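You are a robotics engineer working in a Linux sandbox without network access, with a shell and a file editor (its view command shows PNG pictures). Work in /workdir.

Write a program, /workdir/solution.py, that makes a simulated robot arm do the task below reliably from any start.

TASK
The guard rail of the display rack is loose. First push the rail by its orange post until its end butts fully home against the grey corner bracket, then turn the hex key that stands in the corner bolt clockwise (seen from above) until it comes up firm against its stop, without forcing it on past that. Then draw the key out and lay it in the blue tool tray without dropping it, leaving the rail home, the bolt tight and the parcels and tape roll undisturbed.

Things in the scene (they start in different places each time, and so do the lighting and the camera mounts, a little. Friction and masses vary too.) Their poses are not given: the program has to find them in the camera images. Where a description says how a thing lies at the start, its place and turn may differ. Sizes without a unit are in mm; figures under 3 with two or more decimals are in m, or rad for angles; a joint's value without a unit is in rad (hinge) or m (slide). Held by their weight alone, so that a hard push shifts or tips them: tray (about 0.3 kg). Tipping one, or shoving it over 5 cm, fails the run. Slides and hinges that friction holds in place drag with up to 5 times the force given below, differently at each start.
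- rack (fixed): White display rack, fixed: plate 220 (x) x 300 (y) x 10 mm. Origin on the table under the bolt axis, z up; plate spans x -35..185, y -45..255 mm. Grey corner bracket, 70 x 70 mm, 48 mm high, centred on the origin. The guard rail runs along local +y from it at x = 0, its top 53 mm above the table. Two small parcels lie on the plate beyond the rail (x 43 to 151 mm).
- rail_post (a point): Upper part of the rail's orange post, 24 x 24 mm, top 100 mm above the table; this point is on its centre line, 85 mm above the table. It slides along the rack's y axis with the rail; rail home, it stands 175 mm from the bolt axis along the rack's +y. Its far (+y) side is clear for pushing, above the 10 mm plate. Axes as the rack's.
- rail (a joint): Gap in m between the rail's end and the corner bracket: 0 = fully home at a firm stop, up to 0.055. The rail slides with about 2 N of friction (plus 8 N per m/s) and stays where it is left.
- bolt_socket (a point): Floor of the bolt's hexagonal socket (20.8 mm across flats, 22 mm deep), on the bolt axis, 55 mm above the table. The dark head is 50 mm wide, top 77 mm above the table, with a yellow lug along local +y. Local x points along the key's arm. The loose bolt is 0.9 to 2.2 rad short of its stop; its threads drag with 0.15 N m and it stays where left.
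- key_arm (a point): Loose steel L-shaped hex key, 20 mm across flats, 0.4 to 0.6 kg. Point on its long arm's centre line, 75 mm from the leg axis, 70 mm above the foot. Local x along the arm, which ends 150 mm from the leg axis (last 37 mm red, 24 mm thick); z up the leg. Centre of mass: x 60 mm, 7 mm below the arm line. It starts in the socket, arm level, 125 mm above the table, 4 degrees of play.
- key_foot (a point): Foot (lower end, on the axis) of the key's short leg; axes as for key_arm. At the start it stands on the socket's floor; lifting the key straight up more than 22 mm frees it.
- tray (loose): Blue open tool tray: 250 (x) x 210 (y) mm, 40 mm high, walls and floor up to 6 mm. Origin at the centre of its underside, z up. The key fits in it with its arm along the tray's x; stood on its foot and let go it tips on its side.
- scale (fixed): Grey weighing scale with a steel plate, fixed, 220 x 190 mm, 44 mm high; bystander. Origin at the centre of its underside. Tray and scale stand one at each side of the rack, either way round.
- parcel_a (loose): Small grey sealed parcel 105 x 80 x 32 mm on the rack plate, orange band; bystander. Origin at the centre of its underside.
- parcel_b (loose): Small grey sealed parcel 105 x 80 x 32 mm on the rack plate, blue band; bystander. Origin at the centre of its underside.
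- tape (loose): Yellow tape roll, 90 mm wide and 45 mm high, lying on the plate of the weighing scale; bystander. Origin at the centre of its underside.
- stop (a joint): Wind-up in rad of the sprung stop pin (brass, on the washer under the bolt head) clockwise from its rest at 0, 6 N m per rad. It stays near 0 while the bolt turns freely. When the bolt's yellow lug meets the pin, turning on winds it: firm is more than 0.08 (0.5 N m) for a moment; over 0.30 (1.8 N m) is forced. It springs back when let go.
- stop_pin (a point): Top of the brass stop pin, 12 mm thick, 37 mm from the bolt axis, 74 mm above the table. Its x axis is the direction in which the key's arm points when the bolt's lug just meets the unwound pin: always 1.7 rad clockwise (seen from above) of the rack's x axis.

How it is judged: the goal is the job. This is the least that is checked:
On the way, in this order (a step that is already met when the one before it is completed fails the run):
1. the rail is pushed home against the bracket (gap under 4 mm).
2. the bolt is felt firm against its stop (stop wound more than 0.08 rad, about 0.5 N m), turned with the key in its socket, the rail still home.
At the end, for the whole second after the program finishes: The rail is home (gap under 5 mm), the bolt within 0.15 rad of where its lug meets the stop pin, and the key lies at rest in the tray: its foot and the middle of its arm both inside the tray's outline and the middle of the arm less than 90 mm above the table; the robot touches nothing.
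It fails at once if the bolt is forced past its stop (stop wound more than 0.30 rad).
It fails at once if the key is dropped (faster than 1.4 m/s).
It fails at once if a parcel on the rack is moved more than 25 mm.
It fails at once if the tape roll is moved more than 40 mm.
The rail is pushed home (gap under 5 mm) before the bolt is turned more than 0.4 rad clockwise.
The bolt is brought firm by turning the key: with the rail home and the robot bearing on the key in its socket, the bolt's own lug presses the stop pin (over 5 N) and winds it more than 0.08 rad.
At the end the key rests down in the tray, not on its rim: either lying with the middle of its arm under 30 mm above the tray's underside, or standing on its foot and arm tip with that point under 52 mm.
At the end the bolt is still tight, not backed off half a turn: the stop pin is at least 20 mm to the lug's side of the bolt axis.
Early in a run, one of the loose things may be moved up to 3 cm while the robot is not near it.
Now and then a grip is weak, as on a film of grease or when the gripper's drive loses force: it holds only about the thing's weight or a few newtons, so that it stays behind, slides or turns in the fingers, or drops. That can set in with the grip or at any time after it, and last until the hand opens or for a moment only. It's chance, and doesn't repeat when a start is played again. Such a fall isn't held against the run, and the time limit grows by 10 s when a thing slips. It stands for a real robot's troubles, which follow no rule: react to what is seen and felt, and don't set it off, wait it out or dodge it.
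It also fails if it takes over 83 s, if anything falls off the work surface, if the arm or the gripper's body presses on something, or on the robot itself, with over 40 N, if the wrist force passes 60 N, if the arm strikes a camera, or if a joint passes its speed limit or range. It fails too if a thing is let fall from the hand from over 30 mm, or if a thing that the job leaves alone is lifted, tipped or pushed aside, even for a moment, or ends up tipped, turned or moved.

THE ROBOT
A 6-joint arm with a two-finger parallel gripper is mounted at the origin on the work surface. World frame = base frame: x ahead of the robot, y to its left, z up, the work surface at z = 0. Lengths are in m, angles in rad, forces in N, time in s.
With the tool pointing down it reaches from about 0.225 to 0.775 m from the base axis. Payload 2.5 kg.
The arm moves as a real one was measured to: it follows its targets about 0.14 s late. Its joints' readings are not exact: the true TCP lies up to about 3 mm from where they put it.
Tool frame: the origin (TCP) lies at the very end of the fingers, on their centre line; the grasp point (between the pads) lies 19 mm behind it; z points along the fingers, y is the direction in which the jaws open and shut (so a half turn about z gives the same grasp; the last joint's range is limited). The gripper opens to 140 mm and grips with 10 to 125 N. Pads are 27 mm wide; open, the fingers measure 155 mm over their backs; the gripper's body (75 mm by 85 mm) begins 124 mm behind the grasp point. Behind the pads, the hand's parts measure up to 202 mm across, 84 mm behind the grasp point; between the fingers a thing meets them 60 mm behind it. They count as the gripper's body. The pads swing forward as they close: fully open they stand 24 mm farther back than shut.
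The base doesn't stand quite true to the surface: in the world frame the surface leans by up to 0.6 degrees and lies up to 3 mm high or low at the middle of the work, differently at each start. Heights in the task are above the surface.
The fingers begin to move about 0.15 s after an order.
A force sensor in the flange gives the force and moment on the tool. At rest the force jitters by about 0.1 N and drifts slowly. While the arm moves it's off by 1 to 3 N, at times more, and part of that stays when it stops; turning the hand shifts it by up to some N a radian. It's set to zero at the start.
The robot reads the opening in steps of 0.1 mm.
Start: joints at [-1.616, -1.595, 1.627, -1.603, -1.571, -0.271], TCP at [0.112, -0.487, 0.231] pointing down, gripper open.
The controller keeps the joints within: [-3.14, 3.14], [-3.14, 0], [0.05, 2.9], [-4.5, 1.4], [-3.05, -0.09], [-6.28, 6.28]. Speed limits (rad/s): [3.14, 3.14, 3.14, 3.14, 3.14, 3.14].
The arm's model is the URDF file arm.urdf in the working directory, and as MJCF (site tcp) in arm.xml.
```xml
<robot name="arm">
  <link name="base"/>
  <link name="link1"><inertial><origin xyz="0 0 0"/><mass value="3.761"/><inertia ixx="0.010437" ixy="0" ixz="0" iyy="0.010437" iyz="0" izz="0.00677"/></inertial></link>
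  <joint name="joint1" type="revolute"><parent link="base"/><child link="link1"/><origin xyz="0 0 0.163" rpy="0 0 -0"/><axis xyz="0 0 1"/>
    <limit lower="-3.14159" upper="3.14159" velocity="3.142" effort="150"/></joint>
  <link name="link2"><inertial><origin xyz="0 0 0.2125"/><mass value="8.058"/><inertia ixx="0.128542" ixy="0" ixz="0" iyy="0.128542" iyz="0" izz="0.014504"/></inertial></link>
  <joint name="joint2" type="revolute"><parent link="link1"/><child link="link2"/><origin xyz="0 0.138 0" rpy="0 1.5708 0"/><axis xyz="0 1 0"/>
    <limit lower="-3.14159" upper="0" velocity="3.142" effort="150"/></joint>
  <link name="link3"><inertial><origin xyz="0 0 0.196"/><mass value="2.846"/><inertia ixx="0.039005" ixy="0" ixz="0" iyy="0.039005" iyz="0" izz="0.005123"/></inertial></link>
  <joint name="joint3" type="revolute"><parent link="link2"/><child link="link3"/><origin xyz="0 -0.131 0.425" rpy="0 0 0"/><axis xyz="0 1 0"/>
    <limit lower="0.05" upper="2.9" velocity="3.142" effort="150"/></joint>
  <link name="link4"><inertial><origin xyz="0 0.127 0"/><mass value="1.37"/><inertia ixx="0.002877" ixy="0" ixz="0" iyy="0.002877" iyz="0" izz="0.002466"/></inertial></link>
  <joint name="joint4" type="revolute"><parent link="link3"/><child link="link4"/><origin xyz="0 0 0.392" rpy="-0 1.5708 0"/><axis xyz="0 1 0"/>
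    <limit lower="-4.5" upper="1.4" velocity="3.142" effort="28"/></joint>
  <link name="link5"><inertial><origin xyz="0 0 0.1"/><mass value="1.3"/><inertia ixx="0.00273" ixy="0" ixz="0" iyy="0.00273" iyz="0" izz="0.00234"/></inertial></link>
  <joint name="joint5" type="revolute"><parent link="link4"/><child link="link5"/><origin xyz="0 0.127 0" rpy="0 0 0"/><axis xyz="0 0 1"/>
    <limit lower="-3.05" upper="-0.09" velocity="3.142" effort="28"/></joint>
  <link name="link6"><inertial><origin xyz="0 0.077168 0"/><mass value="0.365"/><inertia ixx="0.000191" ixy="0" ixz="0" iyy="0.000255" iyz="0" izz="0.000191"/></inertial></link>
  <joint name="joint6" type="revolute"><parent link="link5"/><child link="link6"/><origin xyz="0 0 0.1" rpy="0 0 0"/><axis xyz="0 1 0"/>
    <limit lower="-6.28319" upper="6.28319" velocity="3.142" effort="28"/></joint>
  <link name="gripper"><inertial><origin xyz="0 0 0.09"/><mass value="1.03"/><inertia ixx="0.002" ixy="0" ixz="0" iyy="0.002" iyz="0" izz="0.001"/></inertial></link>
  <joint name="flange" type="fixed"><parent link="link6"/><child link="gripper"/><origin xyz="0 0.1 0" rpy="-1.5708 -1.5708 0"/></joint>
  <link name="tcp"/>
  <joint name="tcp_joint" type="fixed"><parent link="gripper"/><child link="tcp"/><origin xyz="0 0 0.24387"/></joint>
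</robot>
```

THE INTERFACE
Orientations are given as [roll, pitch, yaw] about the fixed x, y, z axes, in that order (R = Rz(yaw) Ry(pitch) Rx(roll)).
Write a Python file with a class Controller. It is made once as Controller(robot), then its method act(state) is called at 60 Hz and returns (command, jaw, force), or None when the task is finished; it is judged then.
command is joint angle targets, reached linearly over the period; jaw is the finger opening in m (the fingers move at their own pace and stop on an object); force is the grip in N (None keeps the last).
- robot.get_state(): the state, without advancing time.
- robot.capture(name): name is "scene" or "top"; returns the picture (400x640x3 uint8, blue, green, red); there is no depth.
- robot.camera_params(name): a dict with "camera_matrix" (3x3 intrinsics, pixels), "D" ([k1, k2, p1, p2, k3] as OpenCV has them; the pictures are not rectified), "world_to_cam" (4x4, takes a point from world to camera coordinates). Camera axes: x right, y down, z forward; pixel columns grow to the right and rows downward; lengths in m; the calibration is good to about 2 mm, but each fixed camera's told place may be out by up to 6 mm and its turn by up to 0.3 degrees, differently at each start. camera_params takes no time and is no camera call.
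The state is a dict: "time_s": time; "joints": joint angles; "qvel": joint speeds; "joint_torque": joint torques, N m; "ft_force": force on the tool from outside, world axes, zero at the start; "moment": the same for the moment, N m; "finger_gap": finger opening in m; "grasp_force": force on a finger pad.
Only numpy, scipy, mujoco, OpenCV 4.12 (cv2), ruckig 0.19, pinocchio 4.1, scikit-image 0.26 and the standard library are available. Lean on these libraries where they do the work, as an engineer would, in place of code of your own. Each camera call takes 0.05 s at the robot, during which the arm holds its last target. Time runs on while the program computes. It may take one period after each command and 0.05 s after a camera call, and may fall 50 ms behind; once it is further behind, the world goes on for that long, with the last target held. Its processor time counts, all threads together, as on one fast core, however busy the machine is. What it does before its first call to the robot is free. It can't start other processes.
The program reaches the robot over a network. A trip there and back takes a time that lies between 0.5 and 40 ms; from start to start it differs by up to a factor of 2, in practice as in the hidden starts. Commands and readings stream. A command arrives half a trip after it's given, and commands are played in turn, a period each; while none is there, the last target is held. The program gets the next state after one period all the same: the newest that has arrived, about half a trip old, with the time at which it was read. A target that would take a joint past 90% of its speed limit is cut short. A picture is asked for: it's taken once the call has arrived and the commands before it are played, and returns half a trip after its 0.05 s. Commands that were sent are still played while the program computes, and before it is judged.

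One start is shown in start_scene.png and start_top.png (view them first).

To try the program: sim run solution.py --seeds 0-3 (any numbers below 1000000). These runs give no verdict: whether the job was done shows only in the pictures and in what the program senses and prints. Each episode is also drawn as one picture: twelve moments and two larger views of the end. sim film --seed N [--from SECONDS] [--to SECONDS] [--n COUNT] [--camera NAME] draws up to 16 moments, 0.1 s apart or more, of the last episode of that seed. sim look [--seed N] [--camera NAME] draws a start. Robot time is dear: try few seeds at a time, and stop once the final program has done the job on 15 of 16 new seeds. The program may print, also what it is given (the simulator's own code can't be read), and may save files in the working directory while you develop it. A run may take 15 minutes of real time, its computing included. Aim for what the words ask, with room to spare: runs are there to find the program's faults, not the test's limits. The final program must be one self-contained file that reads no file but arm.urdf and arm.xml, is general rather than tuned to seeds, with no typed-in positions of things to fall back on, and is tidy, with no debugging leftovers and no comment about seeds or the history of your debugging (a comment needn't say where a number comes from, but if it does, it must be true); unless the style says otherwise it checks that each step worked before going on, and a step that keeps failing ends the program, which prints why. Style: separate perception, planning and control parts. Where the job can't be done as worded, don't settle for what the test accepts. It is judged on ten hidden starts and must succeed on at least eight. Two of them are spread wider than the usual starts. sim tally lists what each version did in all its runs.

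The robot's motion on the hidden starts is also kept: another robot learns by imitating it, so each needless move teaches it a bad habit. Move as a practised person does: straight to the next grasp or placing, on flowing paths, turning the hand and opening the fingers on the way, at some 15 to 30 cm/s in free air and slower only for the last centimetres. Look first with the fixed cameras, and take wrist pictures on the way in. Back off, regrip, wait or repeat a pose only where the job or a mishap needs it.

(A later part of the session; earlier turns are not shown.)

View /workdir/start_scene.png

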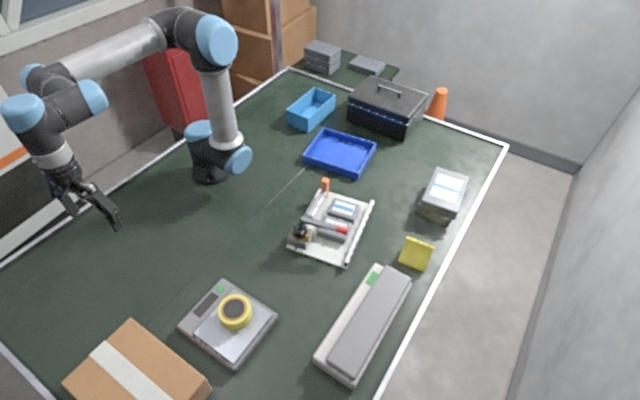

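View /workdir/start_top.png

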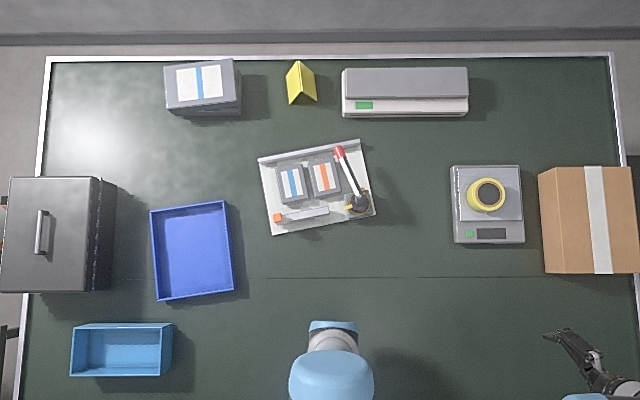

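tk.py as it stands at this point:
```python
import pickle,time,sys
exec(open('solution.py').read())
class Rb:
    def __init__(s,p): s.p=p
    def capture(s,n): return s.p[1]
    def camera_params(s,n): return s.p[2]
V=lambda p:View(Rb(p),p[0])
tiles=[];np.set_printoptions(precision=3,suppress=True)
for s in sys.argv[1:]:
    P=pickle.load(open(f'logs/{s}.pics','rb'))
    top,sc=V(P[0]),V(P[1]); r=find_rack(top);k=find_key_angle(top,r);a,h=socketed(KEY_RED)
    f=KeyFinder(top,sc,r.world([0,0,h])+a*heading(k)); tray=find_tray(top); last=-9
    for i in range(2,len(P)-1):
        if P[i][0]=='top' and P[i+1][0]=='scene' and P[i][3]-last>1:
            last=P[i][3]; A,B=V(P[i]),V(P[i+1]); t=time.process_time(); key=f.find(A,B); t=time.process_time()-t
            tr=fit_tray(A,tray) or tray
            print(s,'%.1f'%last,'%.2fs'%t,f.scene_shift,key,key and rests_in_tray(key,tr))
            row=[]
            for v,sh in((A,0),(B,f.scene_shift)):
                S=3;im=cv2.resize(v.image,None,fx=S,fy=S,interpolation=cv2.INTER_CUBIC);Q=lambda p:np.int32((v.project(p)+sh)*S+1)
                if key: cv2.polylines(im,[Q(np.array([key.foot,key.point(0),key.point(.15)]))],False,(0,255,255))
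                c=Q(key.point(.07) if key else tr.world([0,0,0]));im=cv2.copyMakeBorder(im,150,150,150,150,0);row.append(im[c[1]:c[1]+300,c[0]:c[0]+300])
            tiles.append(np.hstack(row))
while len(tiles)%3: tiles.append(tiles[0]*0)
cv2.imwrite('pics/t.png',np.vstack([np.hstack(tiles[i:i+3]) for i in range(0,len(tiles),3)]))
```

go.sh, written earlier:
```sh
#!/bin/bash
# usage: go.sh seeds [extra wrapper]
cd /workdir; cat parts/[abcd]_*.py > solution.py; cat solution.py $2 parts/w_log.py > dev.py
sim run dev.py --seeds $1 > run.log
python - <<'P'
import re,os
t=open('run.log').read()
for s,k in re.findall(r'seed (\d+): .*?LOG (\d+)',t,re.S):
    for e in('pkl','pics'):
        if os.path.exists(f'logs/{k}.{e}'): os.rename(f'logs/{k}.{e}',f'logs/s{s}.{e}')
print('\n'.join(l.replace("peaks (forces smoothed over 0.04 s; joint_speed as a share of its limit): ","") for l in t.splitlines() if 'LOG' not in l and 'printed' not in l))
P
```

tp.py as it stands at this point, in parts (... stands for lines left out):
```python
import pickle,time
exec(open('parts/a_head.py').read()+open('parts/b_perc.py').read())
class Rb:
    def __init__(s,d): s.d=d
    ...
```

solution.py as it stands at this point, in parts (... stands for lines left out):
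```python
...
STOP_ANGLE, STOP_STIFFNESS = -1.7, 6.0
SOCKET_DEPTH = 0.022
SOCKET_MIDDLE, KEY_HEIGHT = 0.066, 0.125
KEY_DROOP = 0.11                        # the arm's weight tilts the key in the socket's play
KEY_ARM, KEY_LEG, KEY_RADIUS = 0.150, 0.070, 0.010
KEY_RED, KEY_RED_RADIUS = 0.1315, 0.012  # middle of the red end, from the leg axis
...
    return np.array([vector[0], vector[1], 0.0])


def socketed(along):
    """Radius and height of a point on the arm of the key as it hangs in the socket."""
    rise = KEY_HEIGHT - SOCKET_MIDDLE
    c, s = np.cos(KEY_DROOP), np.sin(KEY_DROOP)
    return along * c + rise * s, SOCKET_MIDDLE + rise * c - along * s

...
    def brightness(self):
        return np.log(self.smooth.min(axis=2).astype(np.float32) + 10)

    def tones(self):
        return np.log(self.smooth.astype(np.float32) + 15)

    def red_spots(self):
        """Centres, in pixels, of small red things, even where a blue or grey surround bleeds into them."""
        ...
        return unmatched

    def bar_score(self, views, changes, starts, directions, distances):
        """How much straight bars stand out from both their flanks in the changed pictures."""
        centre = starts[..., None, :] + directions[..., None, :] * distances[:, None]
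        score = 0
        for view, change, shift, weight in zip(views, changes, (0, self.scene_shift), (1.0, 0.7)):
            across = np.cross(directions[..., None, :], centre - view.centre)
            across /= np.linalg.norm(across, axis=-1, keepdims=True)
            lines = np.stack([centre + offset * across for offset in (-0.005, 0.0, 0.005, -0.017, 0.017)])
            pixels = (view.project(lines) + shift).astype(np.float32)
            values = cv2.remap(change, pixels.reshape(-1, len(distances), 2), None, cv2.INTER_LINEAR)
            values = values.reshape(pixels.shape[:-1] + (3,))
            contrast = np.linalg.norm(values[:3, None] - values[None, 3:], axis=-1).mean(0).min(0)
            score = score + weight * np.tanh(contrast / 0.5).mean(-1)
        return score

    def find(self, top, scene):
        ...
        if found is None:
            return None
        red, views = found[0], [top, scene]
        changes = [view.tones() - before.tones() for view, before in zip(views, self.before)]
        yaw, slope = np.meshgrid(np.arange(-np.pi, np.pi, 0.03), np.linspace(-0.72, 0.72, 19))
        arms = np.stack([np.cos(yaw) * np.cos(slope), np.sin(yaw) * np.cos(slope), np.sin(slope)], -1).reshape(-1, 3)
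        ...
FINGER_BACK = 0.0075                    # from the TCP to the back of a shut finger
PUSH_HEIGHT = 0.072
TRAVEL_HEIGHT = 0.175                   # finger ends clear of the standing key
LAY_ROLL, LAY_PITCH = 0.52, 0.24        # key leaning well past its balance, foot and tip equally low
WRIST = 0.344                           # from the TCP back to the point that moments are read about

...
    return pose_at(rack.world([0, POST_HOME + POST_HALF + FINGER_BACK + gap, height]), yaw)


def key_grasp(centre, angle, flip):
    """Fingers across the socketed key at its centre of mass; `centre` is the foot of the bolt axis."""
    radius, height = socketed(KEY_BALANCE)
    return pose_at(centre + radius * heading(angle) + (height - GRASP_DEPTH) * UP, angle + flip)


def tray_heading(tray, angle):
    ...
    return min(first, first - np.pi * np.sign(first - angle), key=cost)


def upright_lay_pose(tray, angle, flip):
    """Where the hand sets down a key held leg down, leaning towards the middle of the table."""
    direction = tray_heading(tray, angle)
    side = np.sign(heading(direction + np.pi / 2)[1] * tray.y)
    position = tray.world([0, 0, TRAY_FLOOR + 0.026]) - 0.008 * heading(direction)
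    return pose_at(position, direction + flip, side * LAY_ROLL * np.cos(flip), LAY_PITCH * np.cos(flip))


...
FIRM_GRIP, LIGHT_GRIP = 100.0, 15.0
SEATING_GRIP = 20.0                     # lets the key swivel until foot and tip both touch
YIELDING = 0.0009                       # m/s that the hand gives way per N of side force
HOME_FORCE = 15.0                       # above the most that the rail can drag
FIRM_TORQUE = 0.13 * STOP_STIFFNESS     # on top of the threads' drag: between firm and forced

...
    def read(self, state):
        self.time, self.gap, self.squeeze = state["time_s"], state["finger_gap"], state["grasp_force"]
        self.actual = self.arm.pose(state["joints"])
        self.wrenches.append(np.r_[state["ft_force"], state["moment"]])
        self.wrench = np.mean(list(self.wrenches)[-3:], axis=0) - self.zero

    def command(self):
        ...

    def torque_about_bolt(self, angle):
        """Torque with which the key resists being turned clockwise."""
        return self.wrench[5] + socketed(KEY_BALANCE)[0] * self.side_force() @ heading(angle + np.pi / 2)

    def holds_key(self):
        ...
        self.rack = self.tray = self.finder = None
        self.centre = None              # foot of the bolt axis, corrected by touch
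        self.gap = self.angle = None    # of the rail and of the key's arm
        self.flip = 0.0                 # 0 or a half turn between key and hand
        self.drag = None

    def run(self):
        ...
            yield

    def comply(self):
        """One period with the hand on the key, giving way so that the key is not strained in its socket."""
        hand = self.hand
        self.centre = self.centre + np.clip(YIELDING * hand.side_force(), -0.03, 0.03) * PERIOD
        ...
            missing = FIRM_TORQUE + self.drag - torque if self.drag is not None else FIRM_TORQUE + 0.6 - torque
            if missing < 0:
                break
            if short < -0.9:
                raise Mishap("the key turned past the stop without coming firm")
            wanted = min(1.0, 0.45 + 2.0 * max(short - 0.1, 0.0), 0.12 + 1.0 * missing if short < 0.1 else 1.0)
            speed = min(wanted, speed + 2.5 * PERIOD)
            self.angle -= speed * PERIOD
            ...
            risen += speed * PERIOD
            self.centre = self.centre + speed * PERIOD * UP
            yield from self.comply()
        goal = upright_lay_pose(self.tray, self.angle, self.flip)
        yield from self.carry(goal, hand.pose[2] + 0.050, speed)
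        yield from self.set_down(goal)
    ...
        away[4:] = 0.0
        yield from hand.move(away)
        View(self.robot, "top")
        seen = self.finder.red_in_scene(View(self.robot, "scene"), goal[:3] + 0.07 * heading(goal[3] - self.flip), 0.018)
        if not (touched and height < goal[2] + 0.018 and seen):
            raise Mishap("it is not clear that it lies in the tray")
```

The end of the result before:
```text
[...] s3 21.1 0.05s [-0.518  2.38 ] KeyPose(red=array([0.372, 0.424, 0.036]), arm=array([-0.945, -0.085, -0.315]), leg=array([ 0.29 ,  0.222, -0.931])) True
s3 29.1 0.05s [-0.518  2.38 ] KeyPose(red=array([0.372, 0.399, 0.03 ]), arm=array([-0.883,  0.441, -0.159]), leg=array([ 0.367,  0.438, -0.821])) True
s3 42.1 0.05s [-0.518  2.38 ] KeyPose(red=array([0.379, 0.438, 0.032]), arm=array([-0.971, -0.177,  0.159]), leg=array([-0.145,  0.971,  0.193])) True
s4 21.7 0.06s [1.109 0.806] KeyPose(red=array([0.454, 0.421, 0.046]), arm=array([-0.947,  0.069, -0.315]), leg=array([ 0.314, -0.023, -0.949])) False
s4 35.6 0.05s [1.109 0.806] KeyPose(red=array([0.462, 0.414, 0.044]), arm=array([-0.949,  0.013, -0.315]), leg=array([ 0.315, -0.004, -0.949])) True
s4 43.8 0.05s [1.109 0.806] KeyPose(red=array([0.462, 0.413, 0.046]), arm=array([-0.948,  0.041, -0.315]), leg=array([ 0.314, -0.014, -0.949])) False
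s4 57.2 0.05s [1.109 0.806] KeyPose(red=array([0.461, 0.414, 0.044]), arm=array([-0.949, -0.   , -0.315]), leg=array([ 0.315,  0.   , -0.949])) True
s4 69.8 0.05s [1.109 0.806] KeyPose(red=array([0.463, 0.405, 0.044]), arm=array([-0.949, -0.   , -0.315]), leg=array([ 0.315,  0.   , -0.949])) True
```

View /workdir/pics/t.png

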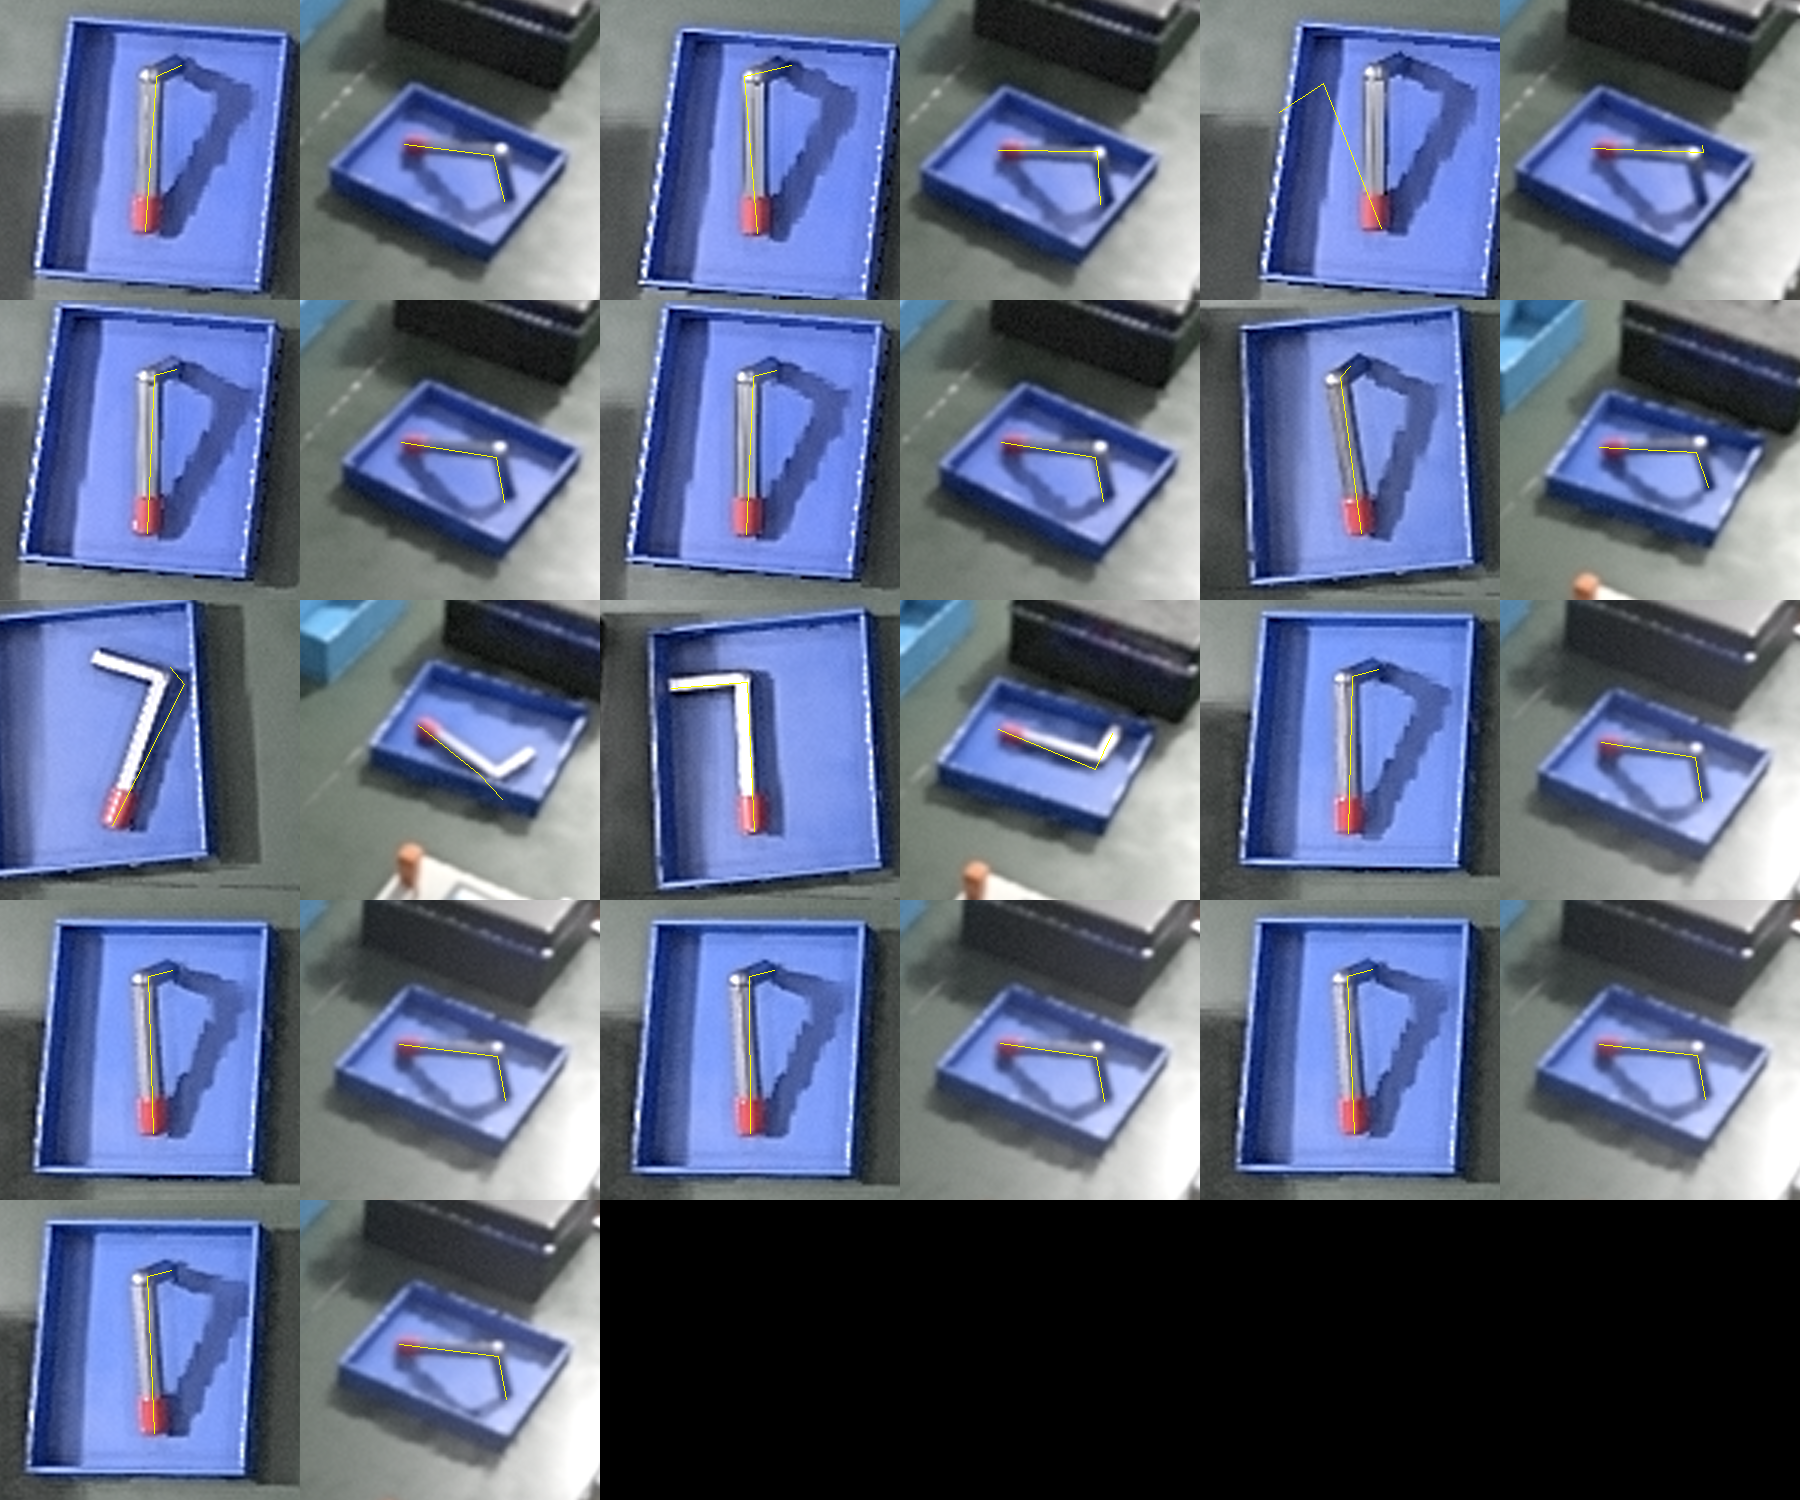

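```bash
cd /workdir; python - <<'E'
def sub(p,*pairs):
    t=open(p).read()
    for a,b in pairs:
        assert a in t,a
        t=t.replace(a,b)
    open(p,'w').write(t)
sub('parts/a_head.py',("KEY_DROOP = 0.11","KEY_DROOP = 0.18"),
('''def socketed(along):
    """Radius and height of a point on the arm of the key as it hangs in the socket."""''','''def socketed(along, droop=KEY_DROOP):
    """Radius and height of a point on the arm of the key in the socket."""'''),
("np.cos(KEY_DROOP), np.sin(KEY_DROOP)","np.cos(droop), np.sin(droop)"))
sub('parts/b_perc.py',
('''    def tones(self):
        return np.log(self.smooth.astype(np.float32) + 15)
''','''    def change_from(self, before):
        """How much each pixel has changed, 0 to 1; mere darkening, as by a shadow, counts for little."""
        ratio = np.log((self.smooth.astype(np.float32) + 15) / (before.smooth.astype(np.float32) + 15))
        ratio -= np.median(ratio[::8, ::8], axis=(0, 1))
        light = ratio.mean(2)
        colour = np.linalg.norm(ratio - light[..., None], axis=2)
        return np.tanh(4 * colour + np.maximum(2 * light, -0.7 * light))
'''),
('''"""How much straight bars stand out from both their flanks in the changed pictures."""''','''"""How much more has changed along straight bars than beside them."""'''),
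('''            values = values.reshape(pixels.shape[:-1] + (3,))
            contrast = np.linalg.norm(values[:3, None] - values[None, 3:], axis=-1).mean(0).min(0)
            score = score + weight * np.tanh(contrast / 0.5).mean(-1)
''','''            values = values.reshape(pixels.shape[:-1])
            score = score + weight * (values[:3].mean(0) - 0.6 * values[3:].mean(0)).mean(-1)
'''),
("(-0.005, 0.0, 0.005, -0.017, 0.017)","(-0.006, 0.0, 0.006, -0.018, 0.018)"),("(1.0, 0.7)","(1.0, 0.6)"),
("[view.tones() - before.tones() for","[view.change_from(before) for"))
sub('parts/c_plan.py',
('''def key_grasp(centre, angle, flip):
    """Fingers across the socketed key at its centre of mass; `centre` is the foot of the bolt axis."""
    radius, height = socketed(KEY_BALANCE)
    return pose_at(centre + radius * heading(angle) + (height - GRASP_DEPTH) * UP, angle + flip)
''','''def key_grasp(centre, angle, droop):
    """Fingers square across the socketed key at its centre of mass; `centre` is the foot of the bolt axis."""
    radius, height = socketed(KEY_BALANCE, droop)
    pose = pose_at(centre + radius * heading(angle) + height * UP, angle, pitch=droop)
    return shifted(pose, -GRASP_DEPTH * attitude(pose)[:, 2])
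'''),
("0.52, 0.24 ","0.52, 0.41 "),("def upright_lay_pose(tray, angle, flip)","def upright_lay_pose(tray, angle)"),
("pose_at(position, direction + flip, side * LAY_ROLL * np.cos(flip), LAY_PITCH * np.cos(flip))","pose_at(position, direction, side * LAY_ROLL, LAY_PITCH)"),
("- 0.008 * heading(direction)","- 0.015 * heading(direction)"),
)
sub('parts/d_ctrl.py',
("        self.flip = 0.0                 # 0 or a half turn between key and hand\n","        self.droop = KEY_DROOP\n"),
("upright_lay_pose(self.tray, self.angle, self.flip)","upright_lay_pose(self.tray, self.angle)"),
("goal[3] - self.flip","goal[3]"),("self.flip","self.droop"),
("        grasp = key_grasp(self.centre, self.angle, self.droop)\n","        self.droop = KEY_DROOP\n        grasp = key_grasp(self.centre, self.angle, self.droop)\n"),
("socketed(KEY_BALANCE)[0] * self","KEY_BALANCE * self"),
('''        self.wrenches.append(np.r_[state["ft_force"], state["moment"]])
''','''        own_weight = GRIPPER_MOMENT * np.cross(attitude(self.actual)[:, 2], UP)
        self.wrenches.append(np.r_[state["ft_force"], state["moment"] - own_weight])
'''),
("HOME_FORCE =","GRIPPER_MOMENT = 1.03 * 9.81 * 0.19     # of its own weight about the wrist, when held level\nHOME_FORCE ="),
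('''        hand.pose = key_grasp(self.centre, self.angle, self.droop)
        yield
''','''        if hand.grip == FIRM_GRIP:
            self.droop -= min(0.35, 6 * self.droop) * PERIOD
        hand.pose = key_grasp(self.centre, self.angle, self.droop)
        yield
'''),
('''giving way so that the key is not strained in its socket."""''','''levelling it and giving way so that it is not strained."""'''),
('''            if short < -0.9:
                raise Mishap("the key turned past the stop without coming firm")
''','''            if short < -0.6:
                if missing < FIRM_TORQUE / 4:
                    break
                raise Mishap("the key turned past the stop without coming firm")
'''),
)
E
cat parts/[abcd]_*.py > solution.py; python tk.py s2 s3 s4 | cut -c1-200; cp pics/t.png pics/t2.png; for s in 2 3 4; do cp logs/s$s.pics logs/old$s.pics; done
cat > parts/x_end.py <<'E'

_run=Job.run
def _r(s):
    yield from _run(s)
    yield from s.clear_view(); View(s.robot,'top'); View(s.robot,'scene')
Job.run=_r
_cv=Job.clear_view
E
./go.sh 4-5 parts/x_end.py; python pl.py logs/s4.pkl pics/p1.png 6 20; python tk.py s4 s5
```

View /workdir/pics/t2.png

View /workdir/pics/t.png

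View /workdir/pics/p1.png

```text
s2 20.7 0.12s [-1.852 -2.297] KeyPose(red=array([0.464, 0.392, 0.02 ]), arm=array([-0.919,  0.067, -0.389]), leg=array([ 0.388, -0.028, -0.921])) True
s2 33.9 0.09s [-1.852 -2.297] KeyPose(red=array([0.475, 0.39 , 0.022]), arm=array([-0.92 ,  0.04 , -0.389]), leg=array([ 0.389, -0.017, -0.921])) True
s2 46.1 0.09s [-1.852 -2.297] KeyPose(red=array([0.477, 0.391, 0.022]), arm=array([-0.92 ,  0.04 , -0.389]), leg=array([ 0.389, -0.017, -0.921])) True
s2 59.1 0.09s [-1.852 -2.297] KeyPose(red=array([0.456, 0.376, 0.022]), arm=array([-0.949,  0.013, -0.315]), leg=array([ 0.311,  0.191, -0.931])) True
s2 71.7 0.09s [-1.852 -2.297] KeyPose(red=array([0.456, 0.383, 0.022]), arm=array([-0.921,  0.012, -0.389]), leg=array([ 0.379, -0.2  , -0.903])) True
s3 21.1 0.08s [-1.021  0.107] KeyPose(red=array([0.373, 0.43 , 0.02 ]), arm=array([-0.914, -0.11 , -0.389]), leg=array([ 0.387,  0.047, -0.921])) True
s3 29.1 0.08s [-1.021  0.107] KeyPose(red=array([0.373, 0.404, 0.014]), arm=array([-0.972,  0.221, -0.08 ]), leg=array([ 0.232,  0.953, -0.194])) True
s3 42.1 0.08s [-1.021  0.107] KeyPose(red=array([0.38 , 0.444, 0.016]), arm=array([-0.981, -0.178, -0.08 ]), leg=array([-0.16 ,  0.968, -0.194])) True
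s4 21.7 0.08s [ 0.628 -1.555] KeyPose(red=array([0.456, 0.427, 0.03 ]), arm=array([-0.92 ,  0.04 , -0.389]), leg=array([ 0.373, -0.211, -0.903])) True
s4 35.6 0.08s [ 0.628 -1.555] KeyPose(red=array([0.463, 0.419, 0.03 ]), arm=array([-0.921, -0.028, -0.389]), leg=array([ 0.388, -0.184, -0.903])) True
s4 43.8 0.08s [ 0.628 -1.555] KeyPose(red=array([0.464, 0.419, 0.03 ]), arm=array([-0.921, -0.028, -0.389]), leg=array([ 0.388, -0.184, -0.903])) True
s4 57.2 0.08s [ 0.628 -1.555] KeyPose(red=array([0.463, 0.42 , 0.028]), arm=array([-0.921, -0.028, -0.389]), leg=array([ 0.388, -0.184, -0.903])) True
s4 69.8 0.08s [ 0.628 -1.555] KeyPose(red=array([0.465, 0.41 , 0.03 ]), arm=array([-0.921, -0.028, -0.389]), leg=array([ 0.388, -0.184, -0.903])) True
seed 4: ran (23.72 s, 0.05 s of it while the program computed)
  {'wrist_N': 21.88, 'joint_speed': 0.67}
    DBG home 0.004266007902759576 0.0011742828442340878
    DBG firm -0.49639288716137697 0.12791655936123159 [0.01006286 0.00204891 0.        ]
    DBG touch 0.033199948679273616 True
    Done: rail home, bolt firm, key in the tray.
seed 5: ran (21.26 s, 0.05 s of it while the program computed)
  {'wrist_N': 24.71, 'joint_speed': 0.74}
    DBG home 0.0008317615401821025 -0.002071971335712024
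    DBG firm -0.450043215934371 0.15721988831494663 [0.00452059 0.0010895  0.        ]
    DBG touch 0.02900667451948022 True
    Done: rail home, bolt firm, key in the tray.
seed 4 drawn, picture: /workdir/pics/film_34_4.png
seed 5 drawn, picture: /workdir/pics/film_34_5.png
2 run
s4 19.8 0.12s [ 0.6   -1.588] KeyPose(red=array([0.459, 0.42 , 0.016]), arm=array([-0.995,  0.103,  0.   ]), leg=array([0.103, 0.995, 0.   ])) True
s4 22.3 0.09s [ 0.6   -1.588] KeyPose(red=array([0.463, 0.409, 0.026]), arm=array([-0.995,  0.103,  0.   ]), leg=array([0.103, 0.995, 0.   ])) True
s5 17.7 0.01s [-1.621 -0.375] None None
s5 19.8 0.08s [-1.621 -0.375] KeyPose(red=array([ 0.327, -0.28 ,  0.008]), arm=array([-0.952, -0.295, -0.08 ]), leg=array([ 0.305, -0.932, -0.194])) True
```

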